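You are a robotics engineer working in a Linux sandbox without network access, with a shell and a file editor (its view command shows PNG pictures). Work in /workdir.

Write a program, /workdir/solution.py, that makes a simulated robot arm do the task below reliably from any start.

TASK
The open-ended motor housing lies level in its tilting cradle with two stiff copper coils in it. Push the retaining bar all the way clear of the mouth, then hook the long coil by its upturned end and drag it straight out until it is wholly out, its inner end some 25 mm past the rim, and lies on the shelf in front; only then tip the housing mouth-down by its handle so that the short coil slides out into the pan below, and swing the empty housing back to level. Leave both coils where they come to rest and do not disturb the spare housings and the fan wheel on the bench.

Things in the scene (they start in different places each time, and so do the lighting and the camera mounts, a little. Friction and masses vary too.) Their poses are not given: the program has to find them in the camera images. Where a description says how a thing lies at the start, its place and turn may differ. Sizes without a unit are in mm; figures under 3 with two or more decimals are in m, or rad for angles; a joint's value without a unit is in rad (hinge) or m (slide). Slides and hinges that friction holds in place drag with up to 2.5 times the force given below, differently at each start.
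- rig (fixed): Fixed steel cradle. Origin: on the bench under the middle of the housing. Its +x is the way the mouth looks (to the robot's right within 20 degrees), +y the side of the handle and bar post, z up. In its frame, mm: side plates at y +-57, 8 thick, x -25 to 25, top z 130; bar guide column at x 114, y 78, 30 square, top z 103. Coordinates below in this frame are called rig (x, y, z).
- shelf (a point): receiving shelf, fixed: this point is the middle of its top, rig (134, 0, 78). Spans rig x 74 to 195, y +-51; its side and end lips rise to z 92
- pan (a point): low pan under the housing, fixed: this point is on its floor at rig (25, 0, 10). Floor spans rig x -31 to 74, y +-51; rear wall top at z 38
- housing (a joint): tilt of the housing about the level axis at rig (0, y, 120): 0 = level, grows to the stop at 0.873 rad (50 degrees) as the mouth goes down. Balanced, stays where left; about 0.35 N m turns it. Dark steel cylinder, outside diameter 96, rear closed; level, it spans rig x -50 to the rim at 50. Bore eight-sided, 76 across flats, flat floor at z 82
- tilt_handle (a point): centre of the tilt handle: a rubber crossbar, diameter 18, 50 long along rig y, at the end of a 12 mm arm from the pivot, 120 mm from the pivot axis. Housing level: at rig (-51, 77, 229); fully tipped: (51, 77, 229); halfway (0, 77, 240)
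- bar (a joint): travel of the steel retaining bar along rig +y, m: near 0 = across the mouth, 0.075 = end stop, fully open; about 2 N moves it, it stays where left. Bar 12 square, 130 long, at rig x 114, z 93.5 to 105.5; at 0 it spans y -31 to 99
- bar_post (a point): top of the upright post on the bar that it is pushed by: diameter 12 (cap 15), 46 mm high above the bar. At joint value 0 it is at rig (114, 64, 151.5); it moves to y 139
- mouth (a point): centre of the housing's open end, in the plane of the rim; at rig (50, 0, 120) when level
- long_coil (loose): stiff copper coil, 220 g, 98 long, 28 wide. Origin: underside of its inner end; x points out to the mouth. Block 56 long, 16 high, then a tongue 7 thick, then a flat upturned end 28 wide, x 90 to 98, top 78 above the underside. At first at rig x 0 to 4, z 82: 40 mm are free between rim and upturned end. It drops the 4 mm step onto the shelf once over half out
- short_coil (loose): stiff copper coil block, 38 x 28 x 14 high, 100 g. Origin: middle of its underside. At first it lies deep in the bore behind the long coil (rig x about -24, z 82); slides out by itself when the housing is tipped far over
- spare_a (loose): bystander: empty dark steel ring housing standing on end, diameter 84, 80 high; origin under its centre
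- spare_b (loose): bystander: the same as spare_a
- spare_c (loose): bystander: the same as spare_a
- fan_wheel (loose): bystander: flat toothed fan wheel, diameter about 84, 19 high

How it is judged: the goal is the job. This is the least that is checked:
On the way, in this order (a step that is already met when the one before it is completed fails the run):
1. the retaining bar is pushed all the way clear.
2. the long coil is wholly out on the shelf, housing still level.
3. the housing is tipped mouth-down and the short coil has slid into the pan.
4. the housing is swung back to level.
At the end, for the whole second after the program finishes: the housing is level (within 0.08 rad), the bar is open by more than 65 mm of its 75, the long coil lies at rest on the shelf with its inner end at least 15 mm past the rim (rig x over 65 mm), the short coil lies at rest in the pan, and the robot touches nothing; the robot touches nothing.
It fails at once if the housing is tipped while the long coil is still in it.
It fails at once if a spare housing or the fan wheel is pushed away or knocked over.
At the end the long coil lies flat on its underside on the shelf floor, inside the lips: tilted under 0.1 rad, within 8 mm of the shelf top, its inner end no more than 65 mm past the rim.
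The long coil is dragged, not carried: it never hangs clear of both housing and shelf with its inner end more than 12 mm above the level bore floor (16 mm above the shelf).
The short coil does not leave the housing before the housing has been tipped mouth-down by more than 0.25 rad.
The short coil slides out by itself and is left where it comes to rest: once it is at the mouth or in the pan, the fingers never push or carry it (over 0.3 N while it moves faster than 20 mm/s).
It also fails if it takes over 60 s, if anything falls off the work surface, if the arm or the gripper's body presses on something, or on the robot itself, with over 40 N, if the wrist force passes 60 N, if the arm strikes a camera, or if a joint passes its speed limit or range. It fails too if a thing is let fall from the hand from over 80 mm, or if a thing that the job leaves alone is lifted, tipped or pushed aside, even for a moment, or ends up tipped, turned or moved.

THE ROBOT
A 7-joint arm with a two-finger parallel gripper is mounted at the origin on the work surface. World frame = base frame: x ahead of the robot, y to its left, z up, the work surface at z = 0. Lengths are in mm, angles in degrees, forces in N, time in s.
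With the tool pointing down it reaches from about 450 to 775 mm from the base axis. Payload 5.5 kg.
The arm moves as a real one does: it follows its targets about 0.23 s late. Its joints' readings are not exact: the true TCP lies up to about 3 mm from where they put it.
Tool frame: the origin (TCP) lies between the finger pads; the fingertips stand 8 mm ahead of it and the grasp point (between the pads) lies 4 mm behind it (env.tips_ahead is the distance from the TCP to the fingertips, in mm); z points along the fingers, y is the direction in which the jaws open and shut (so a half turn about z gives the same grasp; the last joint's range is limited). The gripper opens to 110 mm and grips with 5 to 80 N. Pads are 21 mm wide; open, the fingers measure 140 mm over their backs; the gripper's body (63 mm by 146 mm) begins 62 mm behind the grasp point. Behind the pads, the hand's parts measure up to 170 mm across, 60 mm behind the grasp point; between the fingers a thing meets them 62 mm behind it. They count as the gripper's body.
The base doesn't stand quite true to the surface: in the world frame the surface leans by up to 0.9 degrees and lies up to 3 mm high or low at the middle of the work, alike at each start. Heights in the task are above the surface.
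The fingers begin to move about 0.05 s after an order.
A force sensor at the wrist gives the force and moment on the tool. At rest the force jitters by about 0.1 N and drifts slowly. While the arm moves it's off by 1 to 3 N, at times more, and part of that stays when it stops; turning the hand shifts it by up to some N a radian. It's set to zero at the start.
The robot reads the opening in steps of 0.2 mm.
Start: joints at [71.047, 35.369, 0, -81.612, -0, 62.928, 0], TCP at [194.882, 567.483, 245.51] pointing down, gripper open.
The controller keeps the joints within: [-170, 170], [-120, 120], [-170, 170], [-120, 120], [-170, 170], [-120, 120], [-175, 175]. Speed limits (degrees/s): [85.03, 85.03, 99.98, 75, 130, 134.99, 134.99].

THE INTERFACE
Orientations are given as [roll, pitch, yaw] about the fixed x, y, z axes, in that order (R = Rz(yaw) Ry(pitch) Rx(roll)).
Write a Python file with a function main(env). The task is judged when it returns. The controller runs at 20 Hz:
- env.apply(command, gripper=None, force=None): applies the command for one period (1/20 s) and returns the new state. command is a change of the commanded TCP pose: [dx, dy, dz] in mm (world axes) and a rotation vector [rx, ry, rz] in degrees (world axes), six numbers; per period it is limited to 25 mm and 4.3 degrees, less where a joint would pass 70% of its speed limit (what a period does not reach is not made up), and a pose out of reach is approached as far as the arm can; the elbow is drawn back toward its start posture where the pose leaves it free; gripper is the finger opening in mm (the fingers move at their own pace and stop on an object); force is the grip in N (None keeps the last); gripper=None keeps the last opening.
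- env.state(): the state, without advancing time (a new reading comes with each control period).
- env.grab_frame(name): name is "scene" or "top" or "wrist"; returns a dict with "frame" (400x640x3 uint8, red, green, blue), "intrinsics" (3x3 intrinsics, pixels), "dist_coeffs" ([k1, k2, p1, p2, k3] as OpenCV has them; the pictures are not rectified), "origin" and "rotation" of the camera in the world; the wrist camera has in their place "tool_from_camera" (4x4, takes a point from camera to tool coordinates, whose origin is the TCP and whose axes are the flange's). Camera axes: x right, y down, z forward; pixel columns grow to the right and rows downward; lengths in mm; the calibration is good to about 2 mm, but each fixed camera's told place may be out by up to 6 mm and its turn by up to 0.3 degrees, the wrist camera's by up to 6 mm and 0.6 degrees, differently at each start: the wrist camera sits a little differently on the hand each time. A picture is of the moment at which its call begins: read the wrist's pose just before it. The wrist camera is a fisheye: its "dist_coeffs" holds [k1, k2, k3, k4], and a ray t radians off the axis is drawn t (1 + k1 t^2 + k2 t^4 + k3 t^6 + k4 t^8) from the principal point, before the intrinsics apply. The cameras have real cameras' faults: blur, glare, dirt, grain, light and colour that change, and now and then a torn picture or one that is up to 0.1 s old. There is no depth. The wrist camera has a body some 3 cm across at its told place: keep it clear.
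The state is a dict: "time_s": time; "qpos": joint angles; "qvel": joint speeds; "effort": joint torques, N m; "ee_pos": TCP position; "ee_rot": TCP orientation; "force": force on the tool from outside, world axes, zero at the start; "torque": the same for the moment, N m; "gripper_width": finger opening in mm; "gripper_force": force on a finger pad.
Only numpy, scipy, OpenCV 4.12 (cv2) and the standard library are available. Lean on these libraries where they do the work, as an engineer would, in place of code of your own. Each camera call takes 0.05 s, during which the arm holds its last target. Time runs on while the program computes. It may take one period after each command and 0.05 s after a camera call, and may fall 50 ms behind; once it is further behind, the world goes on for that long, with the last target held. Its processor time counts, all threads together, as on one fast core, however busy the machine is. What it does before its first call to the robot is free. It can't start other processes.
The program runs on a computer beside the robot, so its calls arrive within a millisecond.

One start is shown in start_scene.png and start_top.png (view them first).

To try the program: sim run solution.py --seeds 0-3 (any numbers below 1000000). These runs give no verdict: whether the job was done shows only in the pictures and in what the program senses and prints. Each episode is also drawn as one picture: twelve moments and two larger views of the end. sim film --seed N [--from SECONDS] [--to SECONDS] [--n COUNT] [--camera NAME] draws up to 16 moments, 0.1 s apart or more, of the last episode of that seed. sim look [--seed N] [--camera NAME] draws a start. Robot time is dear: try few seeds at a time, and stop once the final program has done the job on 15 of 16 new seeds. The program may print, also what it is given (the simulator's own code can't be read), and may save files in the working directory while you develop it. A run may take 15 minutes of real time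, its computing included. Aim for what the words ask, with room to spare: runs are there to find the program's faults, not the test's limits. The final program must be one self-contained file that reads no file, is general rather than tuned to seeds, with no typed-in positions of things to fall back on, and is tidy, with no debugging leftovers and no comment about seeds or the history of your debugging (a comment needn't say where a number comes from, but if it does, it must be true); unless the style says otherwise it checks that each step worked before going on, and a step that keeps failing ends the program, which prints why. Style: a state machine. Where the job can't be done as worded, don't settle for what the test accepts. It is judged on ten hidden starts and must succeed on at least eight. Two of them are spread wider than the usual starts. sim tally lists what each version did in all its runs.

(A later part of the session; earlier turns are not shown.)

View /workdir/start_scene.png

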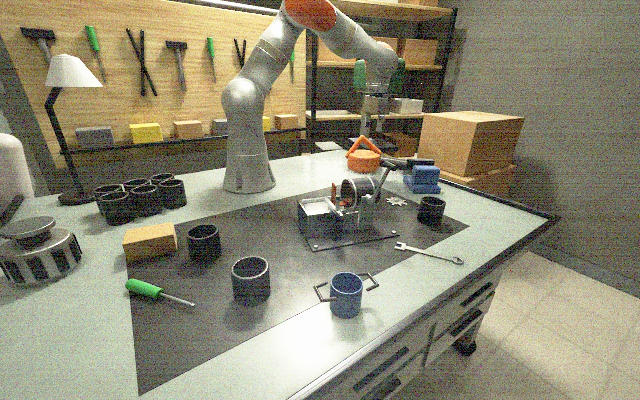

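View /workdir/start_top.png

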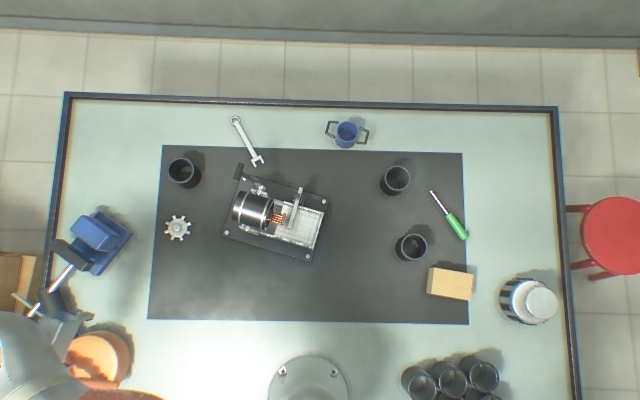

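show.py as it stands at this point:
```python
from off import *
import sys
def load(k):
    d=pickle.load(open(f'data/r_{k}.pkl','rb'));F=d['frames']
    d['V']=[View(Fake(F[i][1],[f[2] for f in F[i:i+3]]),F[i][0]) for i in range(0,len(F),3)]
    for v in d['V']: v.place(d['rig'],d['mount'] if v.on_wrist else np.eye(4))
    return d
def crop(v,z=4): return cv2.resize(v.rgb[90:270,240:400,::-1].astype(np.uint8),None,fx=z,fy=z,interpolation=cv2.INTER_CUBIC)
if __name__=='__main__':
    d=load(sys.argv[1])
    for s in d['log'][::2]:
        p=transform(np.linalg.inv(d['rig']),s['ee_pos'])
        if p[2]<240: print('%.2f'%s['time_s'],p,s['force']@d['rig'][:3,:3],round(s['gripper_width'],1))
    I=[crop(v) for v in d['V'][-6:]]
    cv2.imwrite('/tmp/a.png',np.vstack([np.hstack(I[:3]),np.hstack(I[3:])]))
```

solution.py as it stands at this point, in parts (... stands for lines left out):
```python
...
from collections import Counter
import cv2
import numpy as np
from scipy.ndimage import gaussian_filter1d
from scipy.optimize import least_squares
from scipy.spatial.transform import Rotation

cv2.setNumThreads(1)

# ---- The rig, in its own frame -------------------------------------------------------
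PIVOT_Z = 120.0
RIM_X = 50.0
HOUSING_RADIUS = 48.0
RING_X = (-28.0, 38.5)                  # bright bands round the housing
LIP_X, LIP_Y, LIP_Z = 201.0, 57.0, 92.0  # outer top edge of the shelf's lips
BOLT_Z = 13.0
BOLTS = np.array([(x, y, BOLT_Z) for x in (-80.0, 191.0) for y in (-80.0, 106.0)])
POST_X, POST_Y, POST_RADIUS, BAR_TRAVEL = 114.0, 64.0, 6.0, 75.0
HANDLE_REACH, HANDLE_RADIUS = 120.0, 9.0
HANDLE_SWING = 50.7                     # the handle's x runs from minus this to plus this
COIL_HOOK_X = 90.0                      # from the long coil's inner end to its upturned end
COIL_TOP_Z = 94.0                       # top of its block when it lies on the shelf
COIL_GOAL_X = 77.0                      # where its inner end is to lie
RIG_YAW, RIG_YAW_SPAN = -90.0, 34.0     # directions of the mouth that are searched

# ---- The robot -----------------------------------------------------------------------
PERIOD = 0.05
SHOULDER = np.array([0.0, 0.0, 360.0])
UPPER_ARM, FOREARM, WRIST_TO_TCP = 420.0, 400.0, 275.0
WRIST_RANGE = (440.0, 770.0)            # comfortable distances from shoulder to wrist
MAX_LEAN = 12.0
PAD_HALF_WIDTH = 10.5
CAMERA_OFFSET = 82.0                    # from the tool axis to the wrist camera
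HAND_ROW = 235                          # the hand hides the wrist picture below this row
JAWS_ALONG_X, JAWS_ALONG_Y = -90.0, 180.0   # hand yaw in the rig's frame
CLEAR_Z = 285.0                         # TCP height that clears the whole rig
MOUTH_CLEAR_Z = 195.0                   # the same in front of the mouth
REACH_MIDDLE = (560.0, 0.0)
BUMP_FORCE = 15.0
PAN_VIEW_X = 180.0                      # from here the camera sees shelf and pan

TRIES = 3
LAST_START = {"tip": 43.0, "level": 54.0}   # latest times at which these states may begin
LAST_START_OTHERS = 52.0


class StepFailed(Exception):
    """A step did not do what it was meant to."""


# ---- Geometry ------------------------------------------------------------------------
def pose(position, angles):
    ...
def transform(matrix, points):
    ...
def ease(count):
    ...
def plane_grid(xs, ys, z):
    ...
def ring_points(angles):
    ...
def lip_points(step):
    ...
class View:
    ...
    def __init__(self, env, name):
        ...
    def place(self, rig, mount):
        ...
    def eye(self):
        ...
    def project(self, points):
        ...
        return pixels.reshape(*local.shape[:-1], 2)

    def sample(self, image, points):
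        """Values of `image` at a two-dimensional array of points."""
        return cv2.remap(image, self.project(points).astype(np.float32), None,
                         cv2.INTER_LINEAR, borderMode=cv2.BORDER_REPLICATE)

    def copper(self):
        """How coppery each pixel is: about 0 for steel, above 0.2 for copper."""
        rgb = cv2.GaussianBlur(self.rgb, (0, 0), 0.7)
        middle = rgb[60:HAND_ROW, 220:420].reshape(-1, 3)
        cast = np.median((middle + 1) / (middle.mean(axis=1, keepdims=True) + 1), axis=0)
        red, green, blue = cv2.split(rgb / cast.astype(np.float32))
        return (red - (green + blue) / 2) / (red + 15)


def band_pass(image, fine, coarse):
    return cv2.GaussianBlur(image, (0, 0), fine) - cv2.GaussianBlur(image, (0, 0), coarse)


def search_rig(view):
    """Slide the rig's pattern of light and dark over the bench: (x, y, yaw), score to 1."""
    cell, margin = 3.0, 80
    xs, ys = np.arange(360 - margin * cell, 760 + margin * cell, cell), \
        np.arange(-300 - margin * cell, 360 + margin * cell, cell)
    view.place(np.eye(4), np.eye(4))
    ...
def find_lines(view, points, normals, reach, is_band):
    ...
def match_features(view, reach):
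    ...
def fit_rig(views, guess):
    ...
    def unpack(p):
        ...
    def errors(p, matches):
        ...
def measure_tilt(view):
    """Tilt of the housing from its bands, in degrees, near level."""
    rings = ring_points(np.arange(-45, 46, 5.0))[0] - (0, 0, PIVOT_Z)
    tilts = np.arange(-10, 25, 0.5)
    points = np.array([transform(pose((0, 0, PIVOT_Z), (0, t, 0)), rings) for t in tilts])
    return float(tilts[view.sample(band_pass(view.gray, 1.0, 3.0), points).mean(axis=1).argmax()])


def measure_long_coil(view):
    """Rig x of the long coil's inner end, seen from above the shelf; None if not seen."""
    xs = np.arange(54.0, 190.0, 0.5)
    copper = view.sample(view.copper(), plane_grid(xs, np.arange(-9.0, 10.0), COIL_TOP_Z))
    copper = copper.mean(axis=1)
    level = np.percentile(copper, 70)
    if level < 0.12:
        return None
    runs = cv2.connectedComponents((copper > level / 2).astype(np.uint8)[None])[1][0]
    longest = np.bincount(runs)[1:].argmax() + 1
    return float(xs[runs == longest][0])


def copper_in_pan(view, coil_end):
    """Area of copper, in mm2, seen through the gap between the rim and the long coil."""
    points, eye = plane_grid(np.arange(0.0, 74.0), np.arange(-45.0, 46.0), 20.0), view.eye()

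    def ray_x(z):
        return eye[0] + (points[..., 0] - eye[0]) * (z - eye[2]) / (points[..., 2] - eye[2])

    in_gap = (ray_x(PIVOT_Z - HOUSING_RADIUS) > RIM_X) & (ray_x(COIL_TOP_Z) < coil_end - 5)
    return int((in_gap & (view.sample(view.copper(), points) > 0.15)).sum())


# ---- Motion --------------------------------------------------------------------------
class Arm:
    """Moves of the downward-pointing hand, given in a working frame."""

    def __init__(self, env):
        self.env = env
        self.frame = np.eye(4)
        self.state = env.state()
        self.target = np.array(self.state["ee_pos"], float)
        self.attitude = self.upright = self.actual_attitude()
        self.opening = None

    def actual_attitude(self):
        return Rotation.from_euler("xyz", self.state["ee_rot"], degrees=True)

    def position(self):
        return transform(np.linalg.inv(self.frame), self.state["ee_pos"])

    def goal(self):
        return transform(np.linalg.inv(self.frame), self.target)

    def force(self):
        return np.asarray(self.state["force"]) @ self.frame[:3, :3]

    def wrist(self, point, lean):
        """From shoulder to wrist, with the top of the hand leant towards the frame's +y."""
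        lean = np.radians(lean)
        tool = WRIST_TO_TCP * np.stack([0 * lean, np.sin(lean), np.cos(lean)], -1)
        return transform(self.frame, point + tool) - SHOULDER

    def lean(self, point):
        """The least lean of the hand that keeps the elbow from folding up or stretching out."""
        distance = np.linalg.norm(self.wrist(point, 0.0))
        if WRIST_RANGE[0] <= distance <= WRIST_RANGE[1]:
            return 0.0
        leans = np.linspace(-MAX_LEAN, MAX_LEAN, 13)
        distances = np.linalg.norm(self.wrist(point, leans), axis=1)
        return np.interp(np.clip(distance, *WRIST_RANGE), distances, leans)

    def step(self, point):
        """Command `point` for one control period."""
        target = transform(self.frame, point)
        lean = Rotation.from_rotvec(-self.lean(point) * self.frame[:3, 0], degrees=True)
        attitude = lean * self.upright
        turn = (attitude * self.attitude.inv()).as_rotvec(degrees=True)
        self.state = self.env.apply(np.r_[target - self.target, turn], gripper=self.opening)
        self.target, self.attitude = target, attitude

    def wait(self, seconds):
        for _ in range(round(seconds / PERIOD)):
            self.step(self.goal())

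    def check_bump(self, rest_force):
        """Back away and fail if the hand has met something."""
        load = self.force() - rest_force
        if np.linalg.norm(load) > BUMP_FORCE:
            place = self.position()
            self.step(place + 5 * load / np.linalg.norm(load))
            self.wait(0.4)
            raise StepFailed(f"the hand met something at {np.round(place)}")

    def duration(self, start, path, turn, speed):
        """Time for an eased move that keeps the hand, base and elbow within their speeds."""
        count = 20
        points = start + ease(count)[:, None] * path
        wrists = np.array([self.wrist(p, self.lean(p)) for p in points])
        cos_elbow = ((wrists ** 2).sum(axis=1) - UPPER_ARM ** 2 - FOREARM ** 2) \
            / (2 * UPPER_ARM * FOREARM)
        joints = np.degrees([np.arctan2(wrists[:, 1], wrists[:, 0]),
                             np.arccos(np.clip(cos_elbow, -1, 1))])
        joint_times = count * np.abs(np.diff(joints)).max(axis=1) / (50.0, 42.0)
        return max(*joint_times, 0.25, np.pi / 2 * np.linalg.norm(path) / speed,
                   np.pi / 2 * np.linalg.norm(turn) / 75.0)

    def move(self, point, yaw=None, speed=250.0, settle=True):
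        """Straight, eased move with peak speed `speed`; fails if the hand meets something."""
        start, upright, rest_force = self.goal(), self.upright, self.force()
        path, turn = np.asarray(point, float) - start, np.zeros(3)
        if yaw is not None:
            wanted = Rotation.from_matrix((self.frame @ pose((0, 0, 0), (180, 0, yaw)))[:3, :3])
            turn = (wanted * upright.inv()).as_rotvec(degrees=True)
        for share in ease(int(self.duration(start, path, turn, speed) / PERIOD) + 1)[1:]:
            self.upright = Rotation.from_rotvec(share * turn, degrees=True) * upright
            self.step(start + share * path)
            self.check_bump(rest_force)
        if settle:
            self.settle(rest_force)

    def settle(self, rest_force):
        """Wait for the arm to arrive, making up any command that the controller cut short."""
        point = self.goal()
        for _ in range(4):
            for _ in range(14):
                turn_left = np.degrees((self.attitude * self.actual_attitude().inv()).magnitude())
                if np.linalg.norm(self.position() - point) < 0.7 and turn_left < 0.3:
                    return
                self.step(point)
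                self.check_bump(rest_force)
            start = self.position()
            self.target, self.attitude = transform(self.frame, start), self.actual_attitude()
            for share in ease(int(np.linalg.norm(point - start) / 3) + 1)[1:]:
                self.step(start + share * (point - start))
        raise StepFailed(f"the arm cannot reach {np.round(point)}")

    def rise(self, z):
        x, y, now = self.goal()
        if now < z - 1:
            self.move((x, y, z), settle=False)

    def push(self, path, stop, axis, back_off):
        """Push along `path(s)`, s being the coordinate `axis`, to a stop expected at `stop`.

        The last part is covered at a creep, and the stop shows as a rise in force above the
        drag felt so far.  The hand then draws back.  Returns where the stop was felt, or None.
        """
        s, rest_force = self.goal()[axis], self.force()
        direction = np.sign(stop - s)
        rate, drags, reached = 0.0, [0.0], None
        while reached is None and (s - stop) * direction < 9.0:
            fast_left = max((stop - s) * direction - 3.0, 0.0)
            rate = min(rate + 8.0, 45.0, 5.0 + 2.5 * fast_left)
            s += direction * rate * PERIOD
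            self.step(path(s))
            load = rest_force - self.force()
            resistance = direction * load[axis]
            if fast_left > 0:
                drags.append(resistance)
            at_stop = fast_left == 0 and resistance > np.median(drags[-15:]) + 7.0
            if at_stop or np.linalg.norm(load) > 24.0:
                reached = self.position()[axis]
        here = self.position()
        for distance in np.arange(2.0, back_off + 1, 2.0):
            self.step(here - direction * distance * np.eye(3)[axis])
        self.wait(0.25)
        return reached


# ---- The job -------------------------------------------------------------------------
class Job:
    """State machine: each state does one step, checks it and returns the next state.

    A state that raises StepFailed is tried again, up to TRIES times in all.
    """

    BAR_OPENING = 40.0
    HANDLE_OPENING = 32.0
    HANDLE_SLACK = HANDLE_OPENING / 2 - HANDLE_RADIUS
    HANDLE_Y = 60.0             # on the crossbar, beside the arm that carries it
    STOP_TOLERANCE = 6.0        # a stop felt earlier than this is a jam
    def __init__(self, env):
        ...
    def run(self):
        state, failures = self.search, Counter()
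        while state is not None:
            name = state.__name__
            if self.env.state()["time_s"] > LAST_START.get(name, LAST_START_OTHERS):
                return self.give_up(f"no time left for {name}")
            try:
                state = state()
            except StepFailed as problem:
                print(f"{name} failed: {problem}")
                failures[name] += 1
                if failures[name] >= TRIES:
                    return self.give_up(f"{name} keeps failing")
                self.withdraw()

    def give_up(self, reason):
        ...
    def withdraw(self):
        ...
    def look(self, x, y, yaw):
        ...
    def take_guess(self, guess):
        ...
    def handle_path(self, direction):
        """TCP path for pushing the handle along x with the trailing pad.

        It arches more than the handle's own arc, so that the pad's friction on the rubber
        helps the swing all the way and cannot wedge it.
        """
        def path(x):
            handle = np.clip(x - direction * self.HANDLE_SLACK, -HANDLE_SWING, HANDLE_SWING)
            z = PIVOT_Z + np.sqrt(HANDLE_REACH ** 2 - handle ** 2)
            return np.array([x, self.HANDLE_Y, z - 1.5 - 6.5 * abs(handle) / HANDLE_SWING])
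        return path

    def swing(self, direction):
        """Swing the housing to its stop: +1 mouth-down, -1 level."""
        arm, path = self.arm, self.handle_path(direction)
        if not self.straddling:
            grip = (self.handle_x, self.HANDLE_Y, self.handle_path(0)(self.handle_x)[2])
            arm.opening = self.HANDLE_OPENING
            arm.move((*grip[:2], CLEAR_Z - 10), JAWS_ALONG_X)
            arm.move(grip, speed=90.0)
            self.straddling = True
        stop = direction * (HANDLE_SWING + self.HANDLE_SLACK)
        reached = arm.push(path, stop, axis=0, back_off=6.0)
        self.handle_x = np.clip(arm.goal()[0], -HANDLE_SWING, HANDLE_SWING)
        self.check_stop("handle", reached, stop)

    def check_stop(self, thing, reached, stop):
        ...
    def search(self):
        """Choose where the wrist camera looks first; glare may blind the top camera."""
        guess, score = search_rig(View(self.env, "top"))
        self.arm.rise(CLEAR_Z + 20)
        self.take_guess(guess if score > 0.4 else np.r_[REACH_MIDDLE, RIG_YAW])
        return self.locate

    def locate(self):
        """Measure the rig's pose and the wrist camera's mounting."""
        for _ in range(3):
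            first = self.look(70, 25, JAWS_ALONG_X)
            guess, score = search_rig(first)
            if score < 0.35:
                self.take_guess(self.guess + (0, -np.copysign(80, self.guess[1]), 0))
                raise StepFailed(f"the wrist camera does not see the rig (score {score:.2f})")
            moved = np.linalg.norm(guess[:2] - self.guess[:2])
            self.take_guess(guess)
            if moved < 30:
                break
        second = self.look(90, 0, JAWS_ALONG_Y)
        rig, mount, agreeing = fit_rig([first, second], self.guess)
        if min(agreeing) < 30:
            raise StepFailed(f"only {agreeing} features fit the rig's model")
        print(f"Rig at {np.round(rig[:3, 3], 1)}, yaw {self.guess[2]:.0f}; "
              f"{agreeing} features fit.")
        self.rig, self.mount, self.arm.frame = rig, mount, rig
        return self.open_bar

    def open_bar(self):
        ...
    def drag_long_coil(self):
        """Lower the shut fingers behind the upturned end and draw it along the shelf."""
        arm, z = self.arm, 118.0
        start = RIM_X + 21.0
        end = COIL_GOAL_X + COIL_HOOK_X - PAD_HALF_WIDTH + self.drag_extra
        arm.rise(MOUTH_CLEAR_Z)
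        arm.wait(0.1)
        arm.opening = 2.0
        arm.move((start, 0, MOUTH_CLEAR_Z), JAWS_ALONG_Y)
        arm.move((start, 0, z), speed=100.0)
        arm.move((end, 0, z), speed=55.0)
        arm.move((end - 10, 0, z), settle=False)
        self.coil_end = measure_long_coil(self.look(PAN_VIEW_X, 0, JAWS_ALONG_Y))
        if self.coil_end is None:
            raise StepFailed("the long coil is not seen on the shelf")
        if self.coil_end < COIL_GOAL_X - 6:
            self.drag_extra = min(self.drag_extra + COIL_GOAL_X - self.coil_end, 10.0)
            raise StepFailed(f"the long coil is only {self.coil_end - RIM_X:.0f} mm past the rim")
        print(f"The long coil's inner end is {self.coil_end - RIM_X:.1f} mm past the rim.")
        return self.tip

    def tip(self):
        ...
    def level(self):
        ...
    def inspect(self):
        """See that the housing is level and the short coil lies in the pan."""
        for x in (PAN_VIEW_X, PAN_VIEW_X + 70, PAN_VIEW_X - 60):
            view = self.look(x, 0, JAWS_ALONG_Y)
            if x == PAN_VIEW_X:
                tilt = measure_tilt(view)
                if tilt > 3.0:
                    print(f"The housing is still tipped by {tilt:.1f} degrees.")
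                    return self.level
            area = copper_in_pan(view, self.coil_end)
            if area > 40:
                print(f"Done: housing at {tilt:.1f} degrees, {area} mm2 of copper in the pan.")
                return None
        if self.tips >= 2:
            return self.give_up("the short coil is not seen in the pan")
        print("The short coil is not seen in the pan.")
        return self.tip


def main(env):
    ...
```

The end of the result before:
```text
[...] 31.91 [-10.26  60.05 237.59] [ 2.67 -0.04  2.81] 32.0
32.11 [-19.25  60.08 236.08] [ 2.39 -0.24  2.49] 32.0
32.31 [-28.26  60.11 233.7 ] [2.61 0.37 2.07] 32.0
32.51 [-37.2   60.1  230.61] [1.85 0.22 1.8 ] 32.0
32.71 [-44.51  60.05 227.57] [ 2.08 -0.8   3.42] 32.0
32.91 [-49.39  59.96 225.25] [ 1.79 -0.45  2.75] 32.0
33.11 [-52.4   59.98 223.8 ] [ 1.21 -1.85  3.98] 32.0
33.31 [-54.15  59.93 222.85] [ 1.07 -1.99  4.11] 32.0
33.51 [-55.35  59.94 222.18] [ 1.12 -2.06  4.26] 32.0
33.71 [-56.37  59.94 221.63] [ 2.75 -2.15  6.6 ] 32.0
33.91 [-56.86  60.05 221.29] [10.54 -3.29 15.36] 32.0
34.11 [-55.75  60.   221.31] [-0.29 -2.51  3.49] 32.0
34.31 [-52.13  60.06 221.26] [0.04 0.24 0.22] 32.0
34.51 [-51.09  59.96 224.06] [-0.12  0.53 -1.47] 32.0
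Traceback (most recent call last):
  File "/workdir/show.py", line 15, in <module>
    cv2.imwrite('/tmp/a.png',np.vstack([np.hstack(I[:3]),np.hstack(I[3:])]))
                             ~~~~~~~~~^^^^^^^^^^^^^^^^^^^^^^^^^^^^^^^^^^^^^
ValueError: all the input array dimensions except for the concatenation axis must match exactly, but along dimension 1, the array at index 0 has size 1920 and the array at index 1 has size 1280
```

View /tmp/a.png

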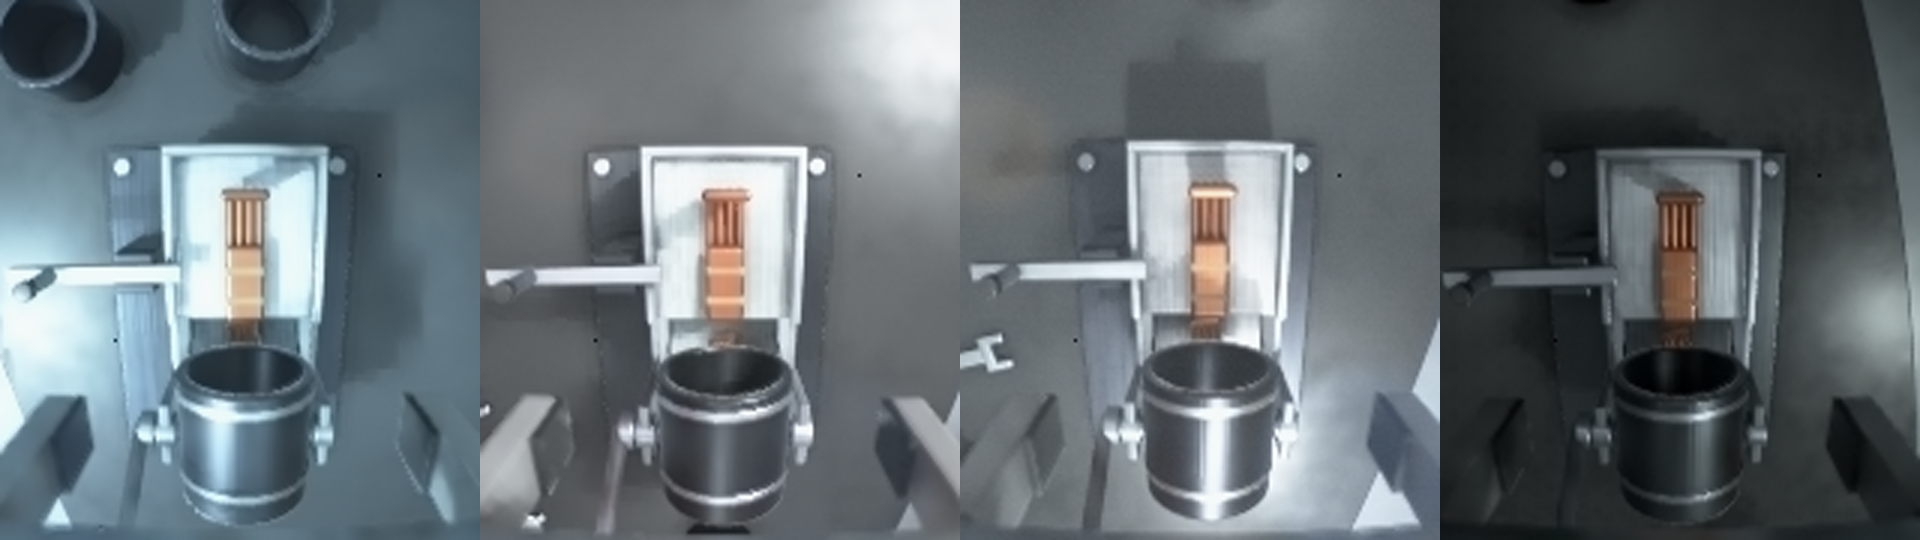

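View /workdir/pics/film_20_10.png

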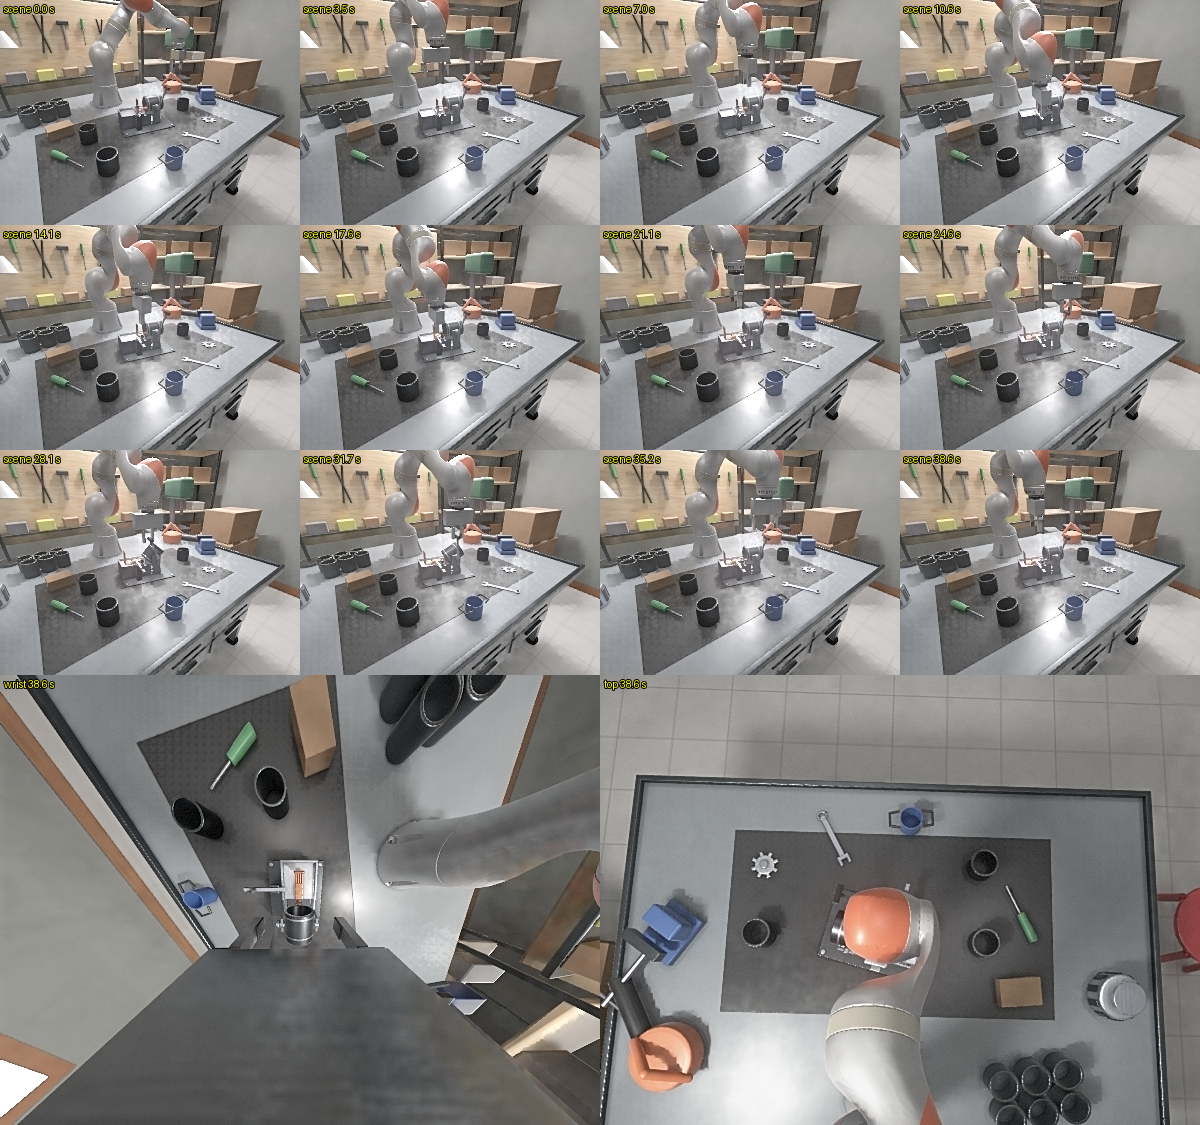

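```bash
cd /workdir; python3 - <<'E'
s=open('solution.py').read()
def rep(a,b):
    global s
    assert s.count(a)==1,a
    s=s.replace(a,b)
rep('''LAST_START = {"tip": 43.0, "level": 54.0}   # latest times at which these states may begin
LAST_START_OTHERS = 52.0
''','''LAST_START = 52.0                       # no state begins later than this
LAST_TIP = 43.0                         # leaves time to swing the housing back
''')
rep("LAST_START.get(name, LAST_START_OTHERS)",'(LAST_TIP if state == self.tip else LAST_START)')
rep('''            load = rest_force - self.force()
            resistance = direction * load[axis]
            if fast_left > 0:
                drags.append(resistance)
            at_stop = fast_left == 0 and resistance > np.median(drags[-15:]) + 7.0
            if at_stop or np.linalg.norm(load) > 24.0:
''','''            load = np.linalg.norm(self.force() - rest_force)
            if fast_left > 0:
                drags.append(load)
            if load > JAM_FORCE or (fast_left == 0 and load > np.median(drags[-15:]) + STOP_FORCE):
''')
rep("BUMP_FORCE = 15.0\n","BUMP_FORCE = 15.0                       # ends a free move\nJAM_FORCE = 26.0                        # ends a push\nSTOP_FORCE = 8.0                        # rise in force that marks an end stop\n")
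rep("HANDLE_Y = 60.0","HANDLE_Y = 59.0")
rep('''            handle = np.clip(x - direction * self.HANDLE_SLACK, -HANDLE_SWING, HANDLE_SWING)
''','''            handle = np.clip(x - direction * self.HANDLE_SLACK, -HANDLE_SWING - 4, HANDLE_SWING + 4)
''')
rep("z - 1.5 - 6.5 * abs(handle) / HANDLE_SWING]","z - 1.0 - 7.0 * (handle / HANDLE_SWING) ** 2]")
rep('''helps the swing all the way and cannot wedge it.''','''helps the swing near both ends, where it would otherwise tend to wedge it.''')
rep("grip = (self.handle_x, self.HANDLE_Y, self.handle_path(0)(self.handle_x)[2])","grip = path(self.handle_x)")
a=s.index("        for x in (PAN_VIEW_X, PAN");b=s.index("        if self.tips >= 2")
s=s[:a]+'''        view = self.look(PAN_VIEW_X, 0, JAWS_ALONG_Y)
        tilt = measure_tilt(view)
        if abs(tilt) > 3.0:
            raise StepFailed(f"the housing looks tipped by {tilt:.1f} degrees")
        area = copper_in_pan(view, self.coil_end)
        for shift in (70, -60):     # other viewpoints show other strips of the pan
            if area < self.COIL_AREA:
                view = self.look(PAN_VIEW_X + shift, 0, JAWS_ALONG_Y)
                area = copper_in_pan(view, self.coil_end)
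        if area >= self.COIL_AREA:
            print(f"Done: housing at {tilt:.1f} degrees, {area} mm2 of copper in the pan.")
            return None
'''+s[b:]
rep("is a jam\n","is a jam\n    COIL_AREA = 40              # mm2 of copper that count as the short coil\n")
rep('''print(f"Rig at {np.round(rig[:3, 3], 1)}, yaw {self.guess[2]:.0f}; "''','''print(f"Rig at ({rig[0, 3]:.0f}, {rig[1, 3]:.0f}), yaw {self.guess[2]:.0f}; "''')
rep('''    xs, ys = np.arange(360 - margin * cell, 760 + margin * cell, cell), \\
        np.arange(-300 - margin * cell, 360 + margin * cell, cell)
''','''    xs, ys = (np.arange(low - margin * cell, high + margin * cell, cell)
              for low, high in SEARCH_AREA)
''')
rep("RIG_YAW, RIG_YAW_SPAN = -90.0, 34.0     # directions of the mouth that are searched\n","""
# ---- Where the rig is searched for, in the world -------------------------------------
SEARCH_AREA = ((360.0, 780.0), (-360.0, 360.0))
RIG_YAW, RIG_YAW_SPAN = -90.0, 34.0     # the mouth looks roughly to the robot's right
""")
rep("REACH_MIDDLE = (560.0, 0.0)\n","")
rep("np.r_[REACH_MIDDLE, RIG_YAW]","np.r_[np.mean(SEARCH_AREA, axis=1), RIG_YAW]")
rep('''        return pose(p[:3], (0, 0, 0)) @ pose((0, 0, 0), (p[3], p[4], 0)) \\
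            @ pose((0, 0, 0), (0, 0, p[5])), pose(p[6:9], p[9:])''','''        return pose(p[:3], p[3:6]), pose(p[6:9], p[9:])''')
rep('''        return self.locate

''','''        return self.locate

''')
open('solution.py','w').write(s)
E
cat solution.py rec.txt > dev.py; sim run dev.py --seeds 11;  sim run dev.py --seeds 0-1
```

```text
seed 11: ran (40.81 s, 0.11 s of it while the program computed)
  peaks (forces smoothed over 0.04 s; joint_speed as a share of its limit): {'wrist_N': 17.47, 'joint_speed': 0.55}
  printed:
    Rig at (473, -19), yaw -110; [72, 76] features fit.
    The bar is at its stop (-0.2 mm from where it was expected).
    The long coil's inner end is 25.0 mm past the rim.
    The handle is at its stop (-1.2 mm from where it was expected).
    The handle is at its stop (+0.2 mm from where it was expected).
    Done: housing at 0.0 degrees, 438 mm2 of copper in the pan.
    t 39.5083
    key 358149
seed 11 drawn, picture: /workdir/pics/film_21_11.png
1 run
seed 0: ran (39.67 s, 0.12 s of it while the program computed)
  peaks (forces smoothed over 0.04 s; joint_speed as a share of its limit): {'wrist_N': 15.74, 'joint_speed': 0.54}
  printed:
    Rig at (600, -58), yaw -112; [60, 68] features fit.
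    The bar is at its stop (-0.4 mm from where it was expected).
    drag_long_coil failed: the long coil is not seen on the shelf
    drag_long_coil failed: the long coil is not seen on the shelf
    drag_long_coil failed: the long coil is not seen on the shelf
    Giving up: drag_long_coil keeps failing.
    t 38.3667
    key 368712
seed 1: ran (39.08 s, 0.12 s of it while the program computed)
  peaks (forces smoothed over 0.04 s; joint_speed as a share of its limit): {'wrist_N': 17.46, 'joint_speed': 0.54}
  printed:
    Rig at (547, 187), yaw -72; [76, 76] features fit.
    The bar is at its stop (-1.0 mm from where it was expected).
    The long coil's inner end is 26.0 mm past the rim.
    The handle is at its stop (-0.4 mm from where it was expected).
    The handle is at its stop (+0.9 mm from where it was expected).
    Done: housing at -0.5 degrees, 276 mm2 of copper in the pan.
    t 37.775
    key 351193
seed 0 drawn, picture: /workdir/pics/film_23_0.png
seed 1 drawn, picture: /workdir/pics/film_23_1.png
2 run
```

```bash
cd /workdir; python3 - <<'E'
from show import *
d=load(368712);V=d['V']
I=[v.rgb[...,::-1].astype(np.uint8) for v in V[1:5]]
C=[cv2.resize(cv2.cvtColor(np.clip(v.copper()*400+100,0,255).astype(np.uint8),cv2.COLOR_GRAY2BGR)[110:210,240:400],None,fx=4,fy=4) for v in V[3:5]]
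cv2.imwrite('/tmp/a.png',np.vstack([np.hstack(I[:2]),np.hstack(I[2:]),np.hstack(C)]))
v=V[3];print(v.sample(v.rgb,plane_grid(np.arange(60,190,10.),np.array([0.,30]),94)).reshape(-1,6))
E
```

View /tmp/a.png

```text
[[242.92 247.74 249.   225.21 231.86 236.55]
 [239.84 241.19 241.66 222.75 228.12 232.12]
 [243.86 239.19 232.56 243.96 246.96 247.33]
 [249.   247.97 240.01 248.97 249.   249.  ]
 [249.   248.   241.78 249.   249.   249.  ]
 [249.   248.16 241.94 249.   249.   249.  ]
 [249.   247.   239.06 249.   249.   249.  ]
 [242.58 232.59 221.4  249.   249.   249.  ]
 [223.22 203.93 192.03 249.   249.   249.  ]
 [225.51 206.34 193.2  249.   249.   249.  ]
 [227.38 208.94 194.05 249.   249.   249.  ]
 [233.28 223.47 214.66 249.   249.   249.  ]
 [249.   248.5  247.5  249.   249.   249.  ]]
```

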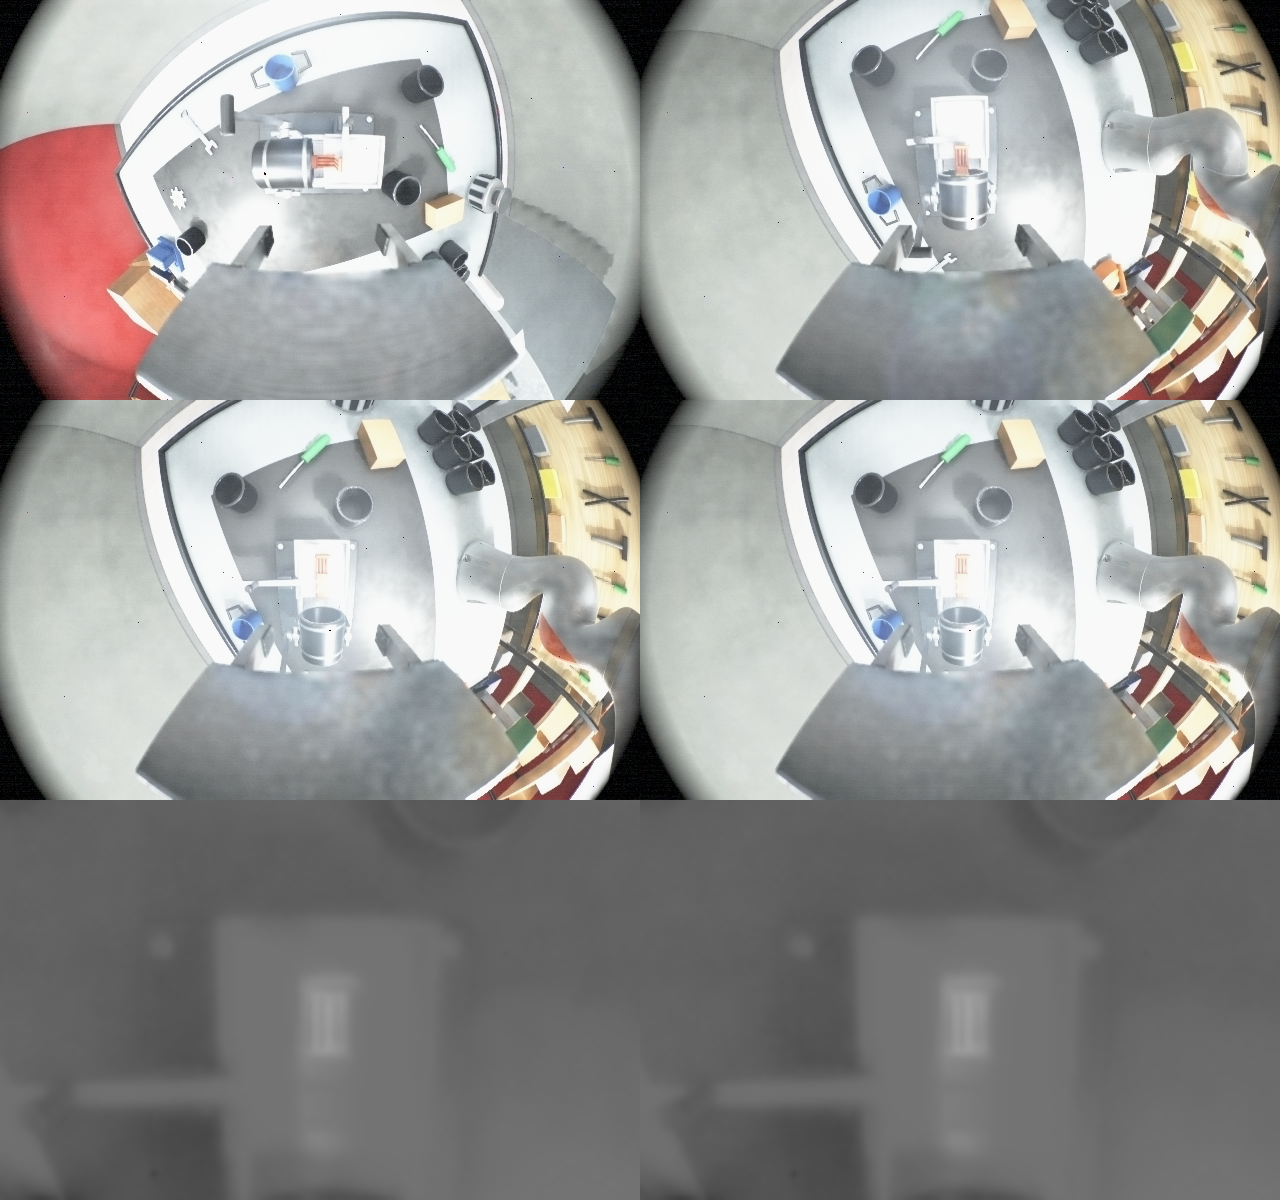

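```bash
cd /workdir; python3 - <<'E'
s=open('solution.py').read()
def rep(a,b):
    global s
    assert s.count(a)==1,a
    s=s.replace(a,b)
a=s.index("    def copper(self):");b=s.index("def band_pass")
s=s[:a]+'''    def copper(self):
        """How coppery each pixel is: about 0 for steel, up to 0.6 for copper."""
        rgb = cv2.GaussianBlur(self.rgb, (0, 0), 0.7)
        red, others = rgb[..., 0], rgb[..., 1:].mean(axis=2)
        warm_cast = max(float(np.median(((red + 1) / (others + 1))[60:HAND_ROW, 220:420])), 1.0)
        return (red - others * warm_cast) / (red + 15)

    def along_ray(self, x, from_z, to_z):
        """Rig x at height `to_z` of the line of sight through (x, from_z)."""
        eye = self.eye()
        return eye[0] + (x - eye[0]) * (to_z - eye[2]) / (from_z - eye[2])


'''+s[b:]
a=s.index("def measure_long_coil");b=s.index("# ---- Motion ---")
s=s[:a]+'''def shelf_copper(view):
    """Copper along the shelf's middle, set against the shelf beside it: rig x, contrast.

    The checks go by this contrast, not by a fixed colour, since glare can bleach the coils.
    """
    xs, copper = np.arange(RIM_X, 215.0, 0.5), view.copper()
    middle, sides = (view.sample(copper, plane_grid(xs, ys, COIL_TOP_Z)).mean(axis=1)
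                     for ys in (np.arange(-12.0, 13.0), np.r_[-38.0:-26.0, 27.0:39.0]))
    return xs, middle - sides


def measure_long_coil(view):
    """Rig x of the long coil's inner end, seen from above the shelf; None if not seen."""
    xs, contrast = shelf_copper(view)
    if contrast.max() < 0.035:
        return None
    votes = np.cumsum(np.clip(4 * contrast / contrast.max(), 0, 1) - 0.5)
    inner = np.arange(0.0, 100.0, 0.5)
    outer = np.maximum(view.along_ray(inner + COIL_LENGTH, COIL_HOOK_Z, COIL_TOP_Z),
                       view.along_ray(inner + COIL_LENGTH, SHELF_Z, COIL_TOP_Z))
    fit = np.interp(outer, xs, votes) - np.interp(inner, xs, votes)
    return float(inner[fit > fit.max() - 0.75].mean())


def copper_in_pan(view, coil_end):
    """Area of copper, in mm2, seen through the gap between the rim and the long coil."""
    xs, z = np.arange(0.0, 74.0), 20.0
    xs = xs[(view.along_ray(xs, z, PIVOT_Z - HOUSING_RADIUS) > RIM_X)
            & (view.along_ray(xs, z, COIL_TOP_Z) < coil_end - 7)]
    if len(xs) == 0:
        return 0
    copper = view.sample(view.copper(), plane_grid(xs, np.arange(-45.0, 46.0), z))
    threshold = max(0.28 * shelf_copper(view)[1].max(), 0.03)
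    return int((copper - np.median(copper) > threshold).sum())


'''+s[b:]
rep("COIL_TOP_Z = 94.0                       # top of its block when it lies on the shelf\n","COIL_LENGTH = 98.0\nCOIL_TOP_Z, COIL_HOOK_Z = 94.0, 156.0   # tops of its block and upturned end, on the shelf\n")
rep("RIM_X = 50.0\n","RIM_X = 50.0\nSHELF_Z = 78.0\n")
rep('''        if self.coil_end is None:
            raise''','''        if self.coil_end is None:
            self.coil_end = measure_long_coil(self.look(PAN_VIEW_X - 80, 0, JAWS_ALONG_Y))
        if self.coil_end is None:
            raise''')
open('solution.py','w').write(s)
E
python3 - <<'E'
from show import *
for f in sorted(glob.glob('data/r_*')):
    d=load(f[7:-4]);print(f,[(round(v.eye()[0]),measure_long_coil(v),round(float(shelf_copper(v)[1].max()),2),copper_in_pan(v,77)) for v in d['V'][2:]])
E
```

```text
data/r_347999.pkl [(89, 3.5, 0.45, 694), (179, 69.5, 0.32, 11), (179, 62.25, 0.45, 410)]
data/r_351193.pkl [(88, 5.25, 0.51, 730), (183, 73.25, 0.52, 0), (183, 62.25, 0.5, 282)]
data/r_358149.pkl [(72, 2.5, 0.38, 855), (98, 5.5, 0.41, 773), (185, 71.25, 0.35, 0), (185, 59.75, 0.37, 438)]
data/r_361557.pkl [(96, 7.75, 0.35, 720), (180, 73.75, 0.33, 0), (180, 65.75, 0.34, 321)]
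data/r_368712.pkl [(94, 4.5, 0.2, 740), (184, 74.5, 0.08, 0), (184, 74.25, 0.09, 0), (184, 74.75, 0.09, 0)]
data/r_375649.pkl [(90, 5.0, 0.49, 776), (90, 75.5, 0.45, 0), (90, 75.75, 0.44, 0), (150, 75.0, 0.41, 411), (220, 60.5, 0.41, 351)]
data/r_383149.pkl [(91, 7.5, 0.47, 806), (181, 72.25, 0.38, 0), (181, 61.25, 0.38, 313)]
data/r_387994.pkl [(90, 6.25, 0.52, 808), (184, 71.75, 0.49, 0), (184, 58.0, 0.49, 418)]
```

```bash
cd /workdir; python3 - <<'E'
from show import *
I=[]
for f in sorted(glob.glob('data/r_*')):
    d=load(f[7:-4]);v=[v for v in d['V'] if v.eye()[0]>140][0]
    g=plane_grid(np.arange(50,215,.25),np.arange(-25,25,.25),94.)
    im=np.clip(v.sample(v.rgb,g),0,255).astype(np.uint8).transpose(1,0,2)[...,::-1].copy()
    xs,c=shelf_copper(v)
    cv2.polylines(im,[np.c_[(xs-50)*4,180-150*c/c.max()].astype(np.int32)],False,(0,160,0))
    for x in (77,133,v.along_ray(175,156,94)): cv2.line(im,(int((x-50)*4),0),(int((x-50)*4),200),(255,0,0))
    I.append(im)
cv2.imwrite('/tmp/a.png',np.vstack([np.hstack(I[i:i+2]) for i in range(0,8,2)]))
E
```

View /tmp/a.png

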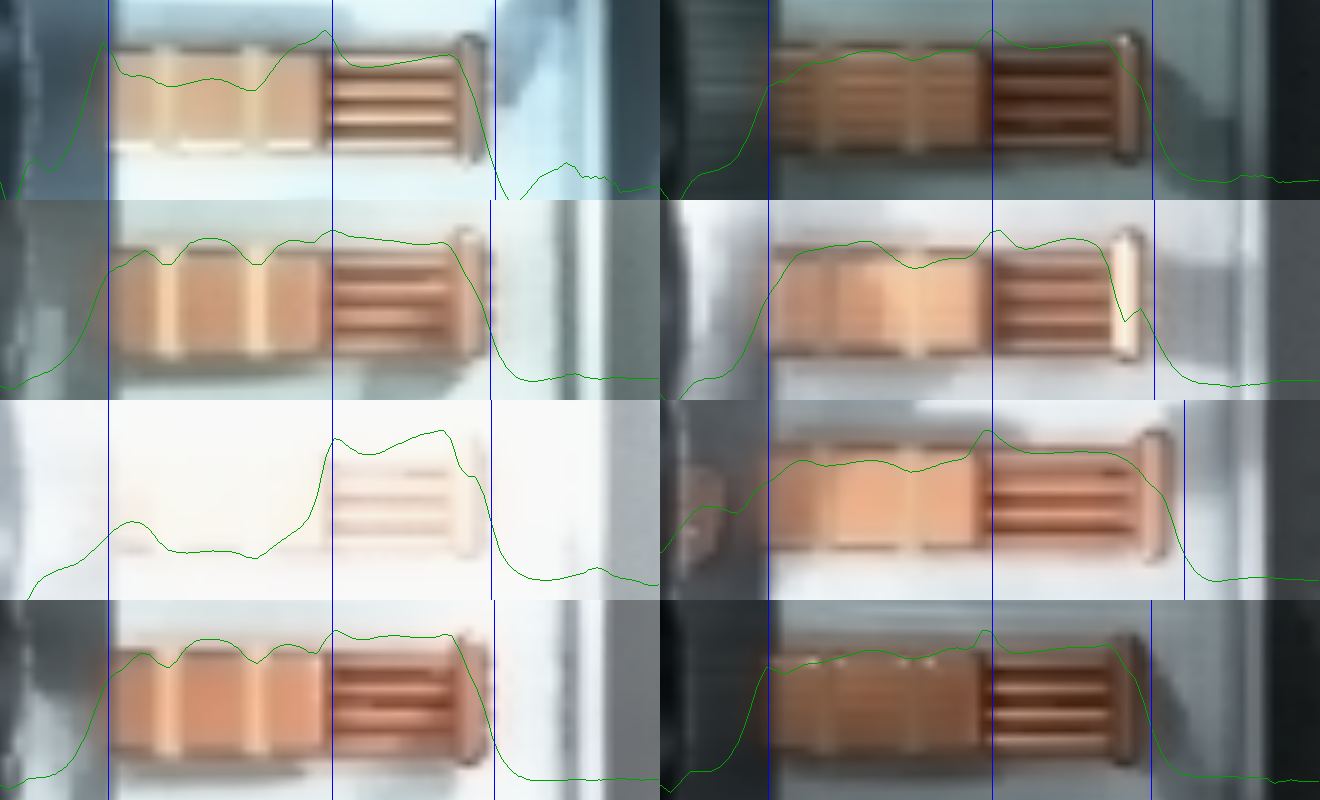

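```bash
cd /workdir; python3 - <<'E'
s=open('solution.py').read()
a=s.index("    votes = np.cumsum");b=s.index("def copper_in_pan")
s=s[:a]+'''    # The upturned end gives the cleanest edge: its top or its foot, whichever hides the other.
    edge = xs[contrast > 0.4 * contrast.max()][-1]
    outer_end = min(view.along_ray(edge, COIL_TOP_Z, z) for z in (COIL_HOOK_Z, SHELF_Z))
    return float(outer_end - COIL_LENGTH)


'''+s[b:]
s=s.replace("COIL_GOAL_X - 6:","COIL_GOAL_X - 7:")
open('solution.py','w').write(s)
E
python3 - <<'E'
from show import *
for f in sorted(glob.glob('data/r_*')):
    d=load(f[7:-4]);print(f,[(round(v.eye()[0]),round(measure_long_coil(v),1),copper_in_pan(v,76)) for v in d['V'][2:]])
E
cat solution.py rec.txt > dev.py; sim run dev.py --seeds 0; sim run dev.py --seeds 20-23
```

```text
data/r_347999.pkl [(89, -0.6, 658), (179, 71.0, 0), (179, 69.5, 380)]
data/r_351193.pkl [(88, 2.1, 695), (183, 74.0, 0), (183, 74.5, 263)]
data/r_358149.pkl [(72, -3.5, 818), (98, 1.6, 737), (185, 72.8, 0), (185, 72.3, 405)]
data/r_361557.pkl [(96, 5.2, 647), (180, 73.0, 0), (180, 74.6, 292)]
data/r_368712.pkl [(94, -3.6, 704), (184, 73.9, 0), (184, 73.4, 0), (184, 73.9, 0)]
data/r_375649.pkl [(90, 1.2, 741), (90, 74.6, 0), (90, 75.0, 0), (150, 74.2, 389), (220, 64.2, 282)]
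data/r_383149.pkl [(91, 4.6, 770), (181, 73.0, 0), (181, 73.0, 291)]
data/r_387994.pkl [(90, 3.4, 770), (184, 73.4, 0), (184, 72.9, 387)]
seed 0: ran (40.27 s, 0.12 s of it while the program computed)
  peaks (forces smoothed over 0.04 s; joint_speed as a share of its limit): {'wrist_N': 17.98, 'joint_speed': 0.54}
  printed:
    Rig at (600, -58), yaw -112; [60, 68] features fit.
    The bar is at its stop (-0.4 mm from where it was expected).
    The long coil's inner end is 23.9 mm past the rim.
    The handle is at its stop (-0.5 mm from where it was expected).
    The handle is at its stop (+1.5 mm from where it was expected).
    Done: housing at 0.0 degrees, 275 mm2 of copper in the pan.
    t 38.9667
    key 368712
seed 0 drawn, picture: /workdir/pics/film_24_0.png
1 run
seed 20: ran (40.82 s, 0.12 s of it while the program computed)
  peaks (forces smoothed over 0.04 s; joint_speed as a share of its limit): {'wrist_N': 17.34, 'joint_speed': 0.59}
  printed:
    Rig at (442, -44), yaw -90; [70, 76] features fit.
    The bar is at its stop (-0.6 mm from where it was expected).
    The long coil's inner end is 24.1 mm past the rim.
    The handle is at its stop (-1.3 mm from where it was expected).
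    The handle is at its stop (+2.4 mm from where it was expected).
    Done: housing at 0.0 degrees, 286 mm2 of copper in the pan.
    t 39.5167
    key 383564
seed 21: ran (39.65 s, 0.15 s of it while the program computed)
  peaks (forces smoothed over 0.04 s; joint_speed as a share of its limit): {'wrist_N': 18.79, 'joint_speed': 0.54}
  printed:
    Rig at (542, 38), yaw -106; [75, 75] features fit.
    The bar is at its stop (+0.2 mm from where it was expected).
    The long coil's inner end is 25.8 mm past the rim.
    The handle is at its stop (+0.2 mm from where it was expected).
    The handle is at its stop (+0.8 mm from where it was expected).
    Done: housing at -0.5 degrees, 352 mm2 of copper in the pan.
    t 38.35
    key 383039
seed 22: ran (40.52 s, 0.17 s of it while the program computed)
  peaks (forces smoothed over 0.04 s; joint_speed as a share of its limit): {'wrist_N': 18.02, 'joint_speed': 0.57}
  printed:
    Rig at (528, -72), yaw -84; [75, 76] features fit.
    The bar is at its stop (-1.0 mm from where it was expected).
    The long coil's inner end is 23.5 mm past the rim.
    The handle is at its stop (-0.2 mm from where it was expected).
    The handle is at its stop (+1.3 mm from where it was expected).
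    Done: housing at 0.0 degrees, 268 mm2 of copper in the pan.
    t 39.2167
    key 355709
seed 23: ran (39.72 s, 0.17 s of it while the program computed)
  peaks (forces smoothed over 0.04 s; joint_speed as a share of its limit): {'wrist_N': 16.8, 'joint_speed': 0.55}
  printed:
    Rig at (474, 61), yaw -106; [73, 76] features fit.
    The bar is at its stop (-0.1 mm from where it was expected).
    The long coil's inner end is 23.0 mm past the rim.
    The handle is at its stop (-0.3 mm from where it was expected).
    The handle is at its stop (+1.1 mm from where it was expected).
    Done: housing at 0.0 degrees, 355 mm2 of copper in the pan.
    t 38.4167
    key 373932
seed 20 drawn, picture: /workdir/pics/film_28_20.png
seed 21 drawn, picture: /workdir/pics/film_28_21.png
seed 22 drawn, picture: /workdir/pics/film_28_22.png
seed 23 drawn, picture: /workdir/pics/film_28_23.png
4 run
```

```bash
cd /workdir; sed -i 's/COIL_GOAL_X - 7:/COIL_GOAL_X - 8:/' solution.py
cat solution.py rec.txt > dev.py; cat >> dev.py <<'E'
WRIST_RANGE=(600.,660.)
_g=Rec.grab_frame
def g(s,n):
    f=_g(s,n)
    if n=='top': f['frame']=np.clip(np.random.normal(250,3,f['frame'].shape),0,255).astype(np.uint8)
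    return f
Rec.grab_frame=g
E
sim run dev.py --seeds 1
cat solution.py rec.txt > dev.py; cat >> dev.py <<'E'
_f=Arm.force;fired=set()
def f(s):
    p=s.position();F=_f(s)
    if 'bar' not in fired and abs(p[2]-134)<2 and 110<p[1]<130: fired.add('bar');return F+[0,-30,0]
    if 'tip' not in fired and 225<p[2]<241 and abs(p[1]-59)<1.5 and -20<p[0]<0 and s.opening==32: fired.add('tip');return F+[-30,0,0]
    return F
Arm.force=f
_i=Job.__init__
def i(s,e): _i(s,e);s.drag_extra=-12.
Job.__init__=i
E
sim run dev.py --seeds 2
```

```text
seed 1: ran (41.18 s, 0.12 s of it while the program computed)
  peaks (forces smoothed over 0.04 s; joint_speed as a share of its limit): {'wrist_N': 18.17, 'joint_speed': 0.54}
  printed:
    Rig at (547, 186), yaw -72; [73, 78] features fit.
    The bar is at its stop (-2.0 mm from where it was expected).
    The long coil's inner end is 24.5 mm past the rim.
    The handle is at its stop (-0.0 mm from where it was expected).
    The handle is at its stop (+1.1 mm from where it was expected).
    Done: housing at -0.5 degrees, 262 mm2 of copper in the pan.
    t 39.875
    key 351193
seed 1 drawn, picture: /workdir/pics/film_29_1.png
1 run
seed 2: ran (54.06 s, 0.11 s of it while the program computed)
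  peaks (forces smoothed over 0.04 s; joint_speed as a share of its limit): {'wrist_N': 17.64, 'joint_speed': 0.53}
  printed:
    Rig at (478, 148), yaw -106; [74, 76] features fit.
    open_bar failed: the bar stuck 42 mm before its stop
    The bar is at its stop (+0.3 mm from where it was expected).
    drag_long_coil failed: the long coil is only 10 mm past the rim
    The long coil's inner end is 30.2 mm past the rim.
    tip failed: the handle stuck 77 mm before its stop
    The handle is at its stop (+0.2 mm from where it was expected).
    The handle is at its stop (-0.3 mm from where it was expected).
    Done: housing at -0.5 degrees, 444 mm2 of copper in the pan.
    t 52.7583
    key 362620
seed 2 drawn, picture: /workdir/pics/film_30_2.png
1 run
```

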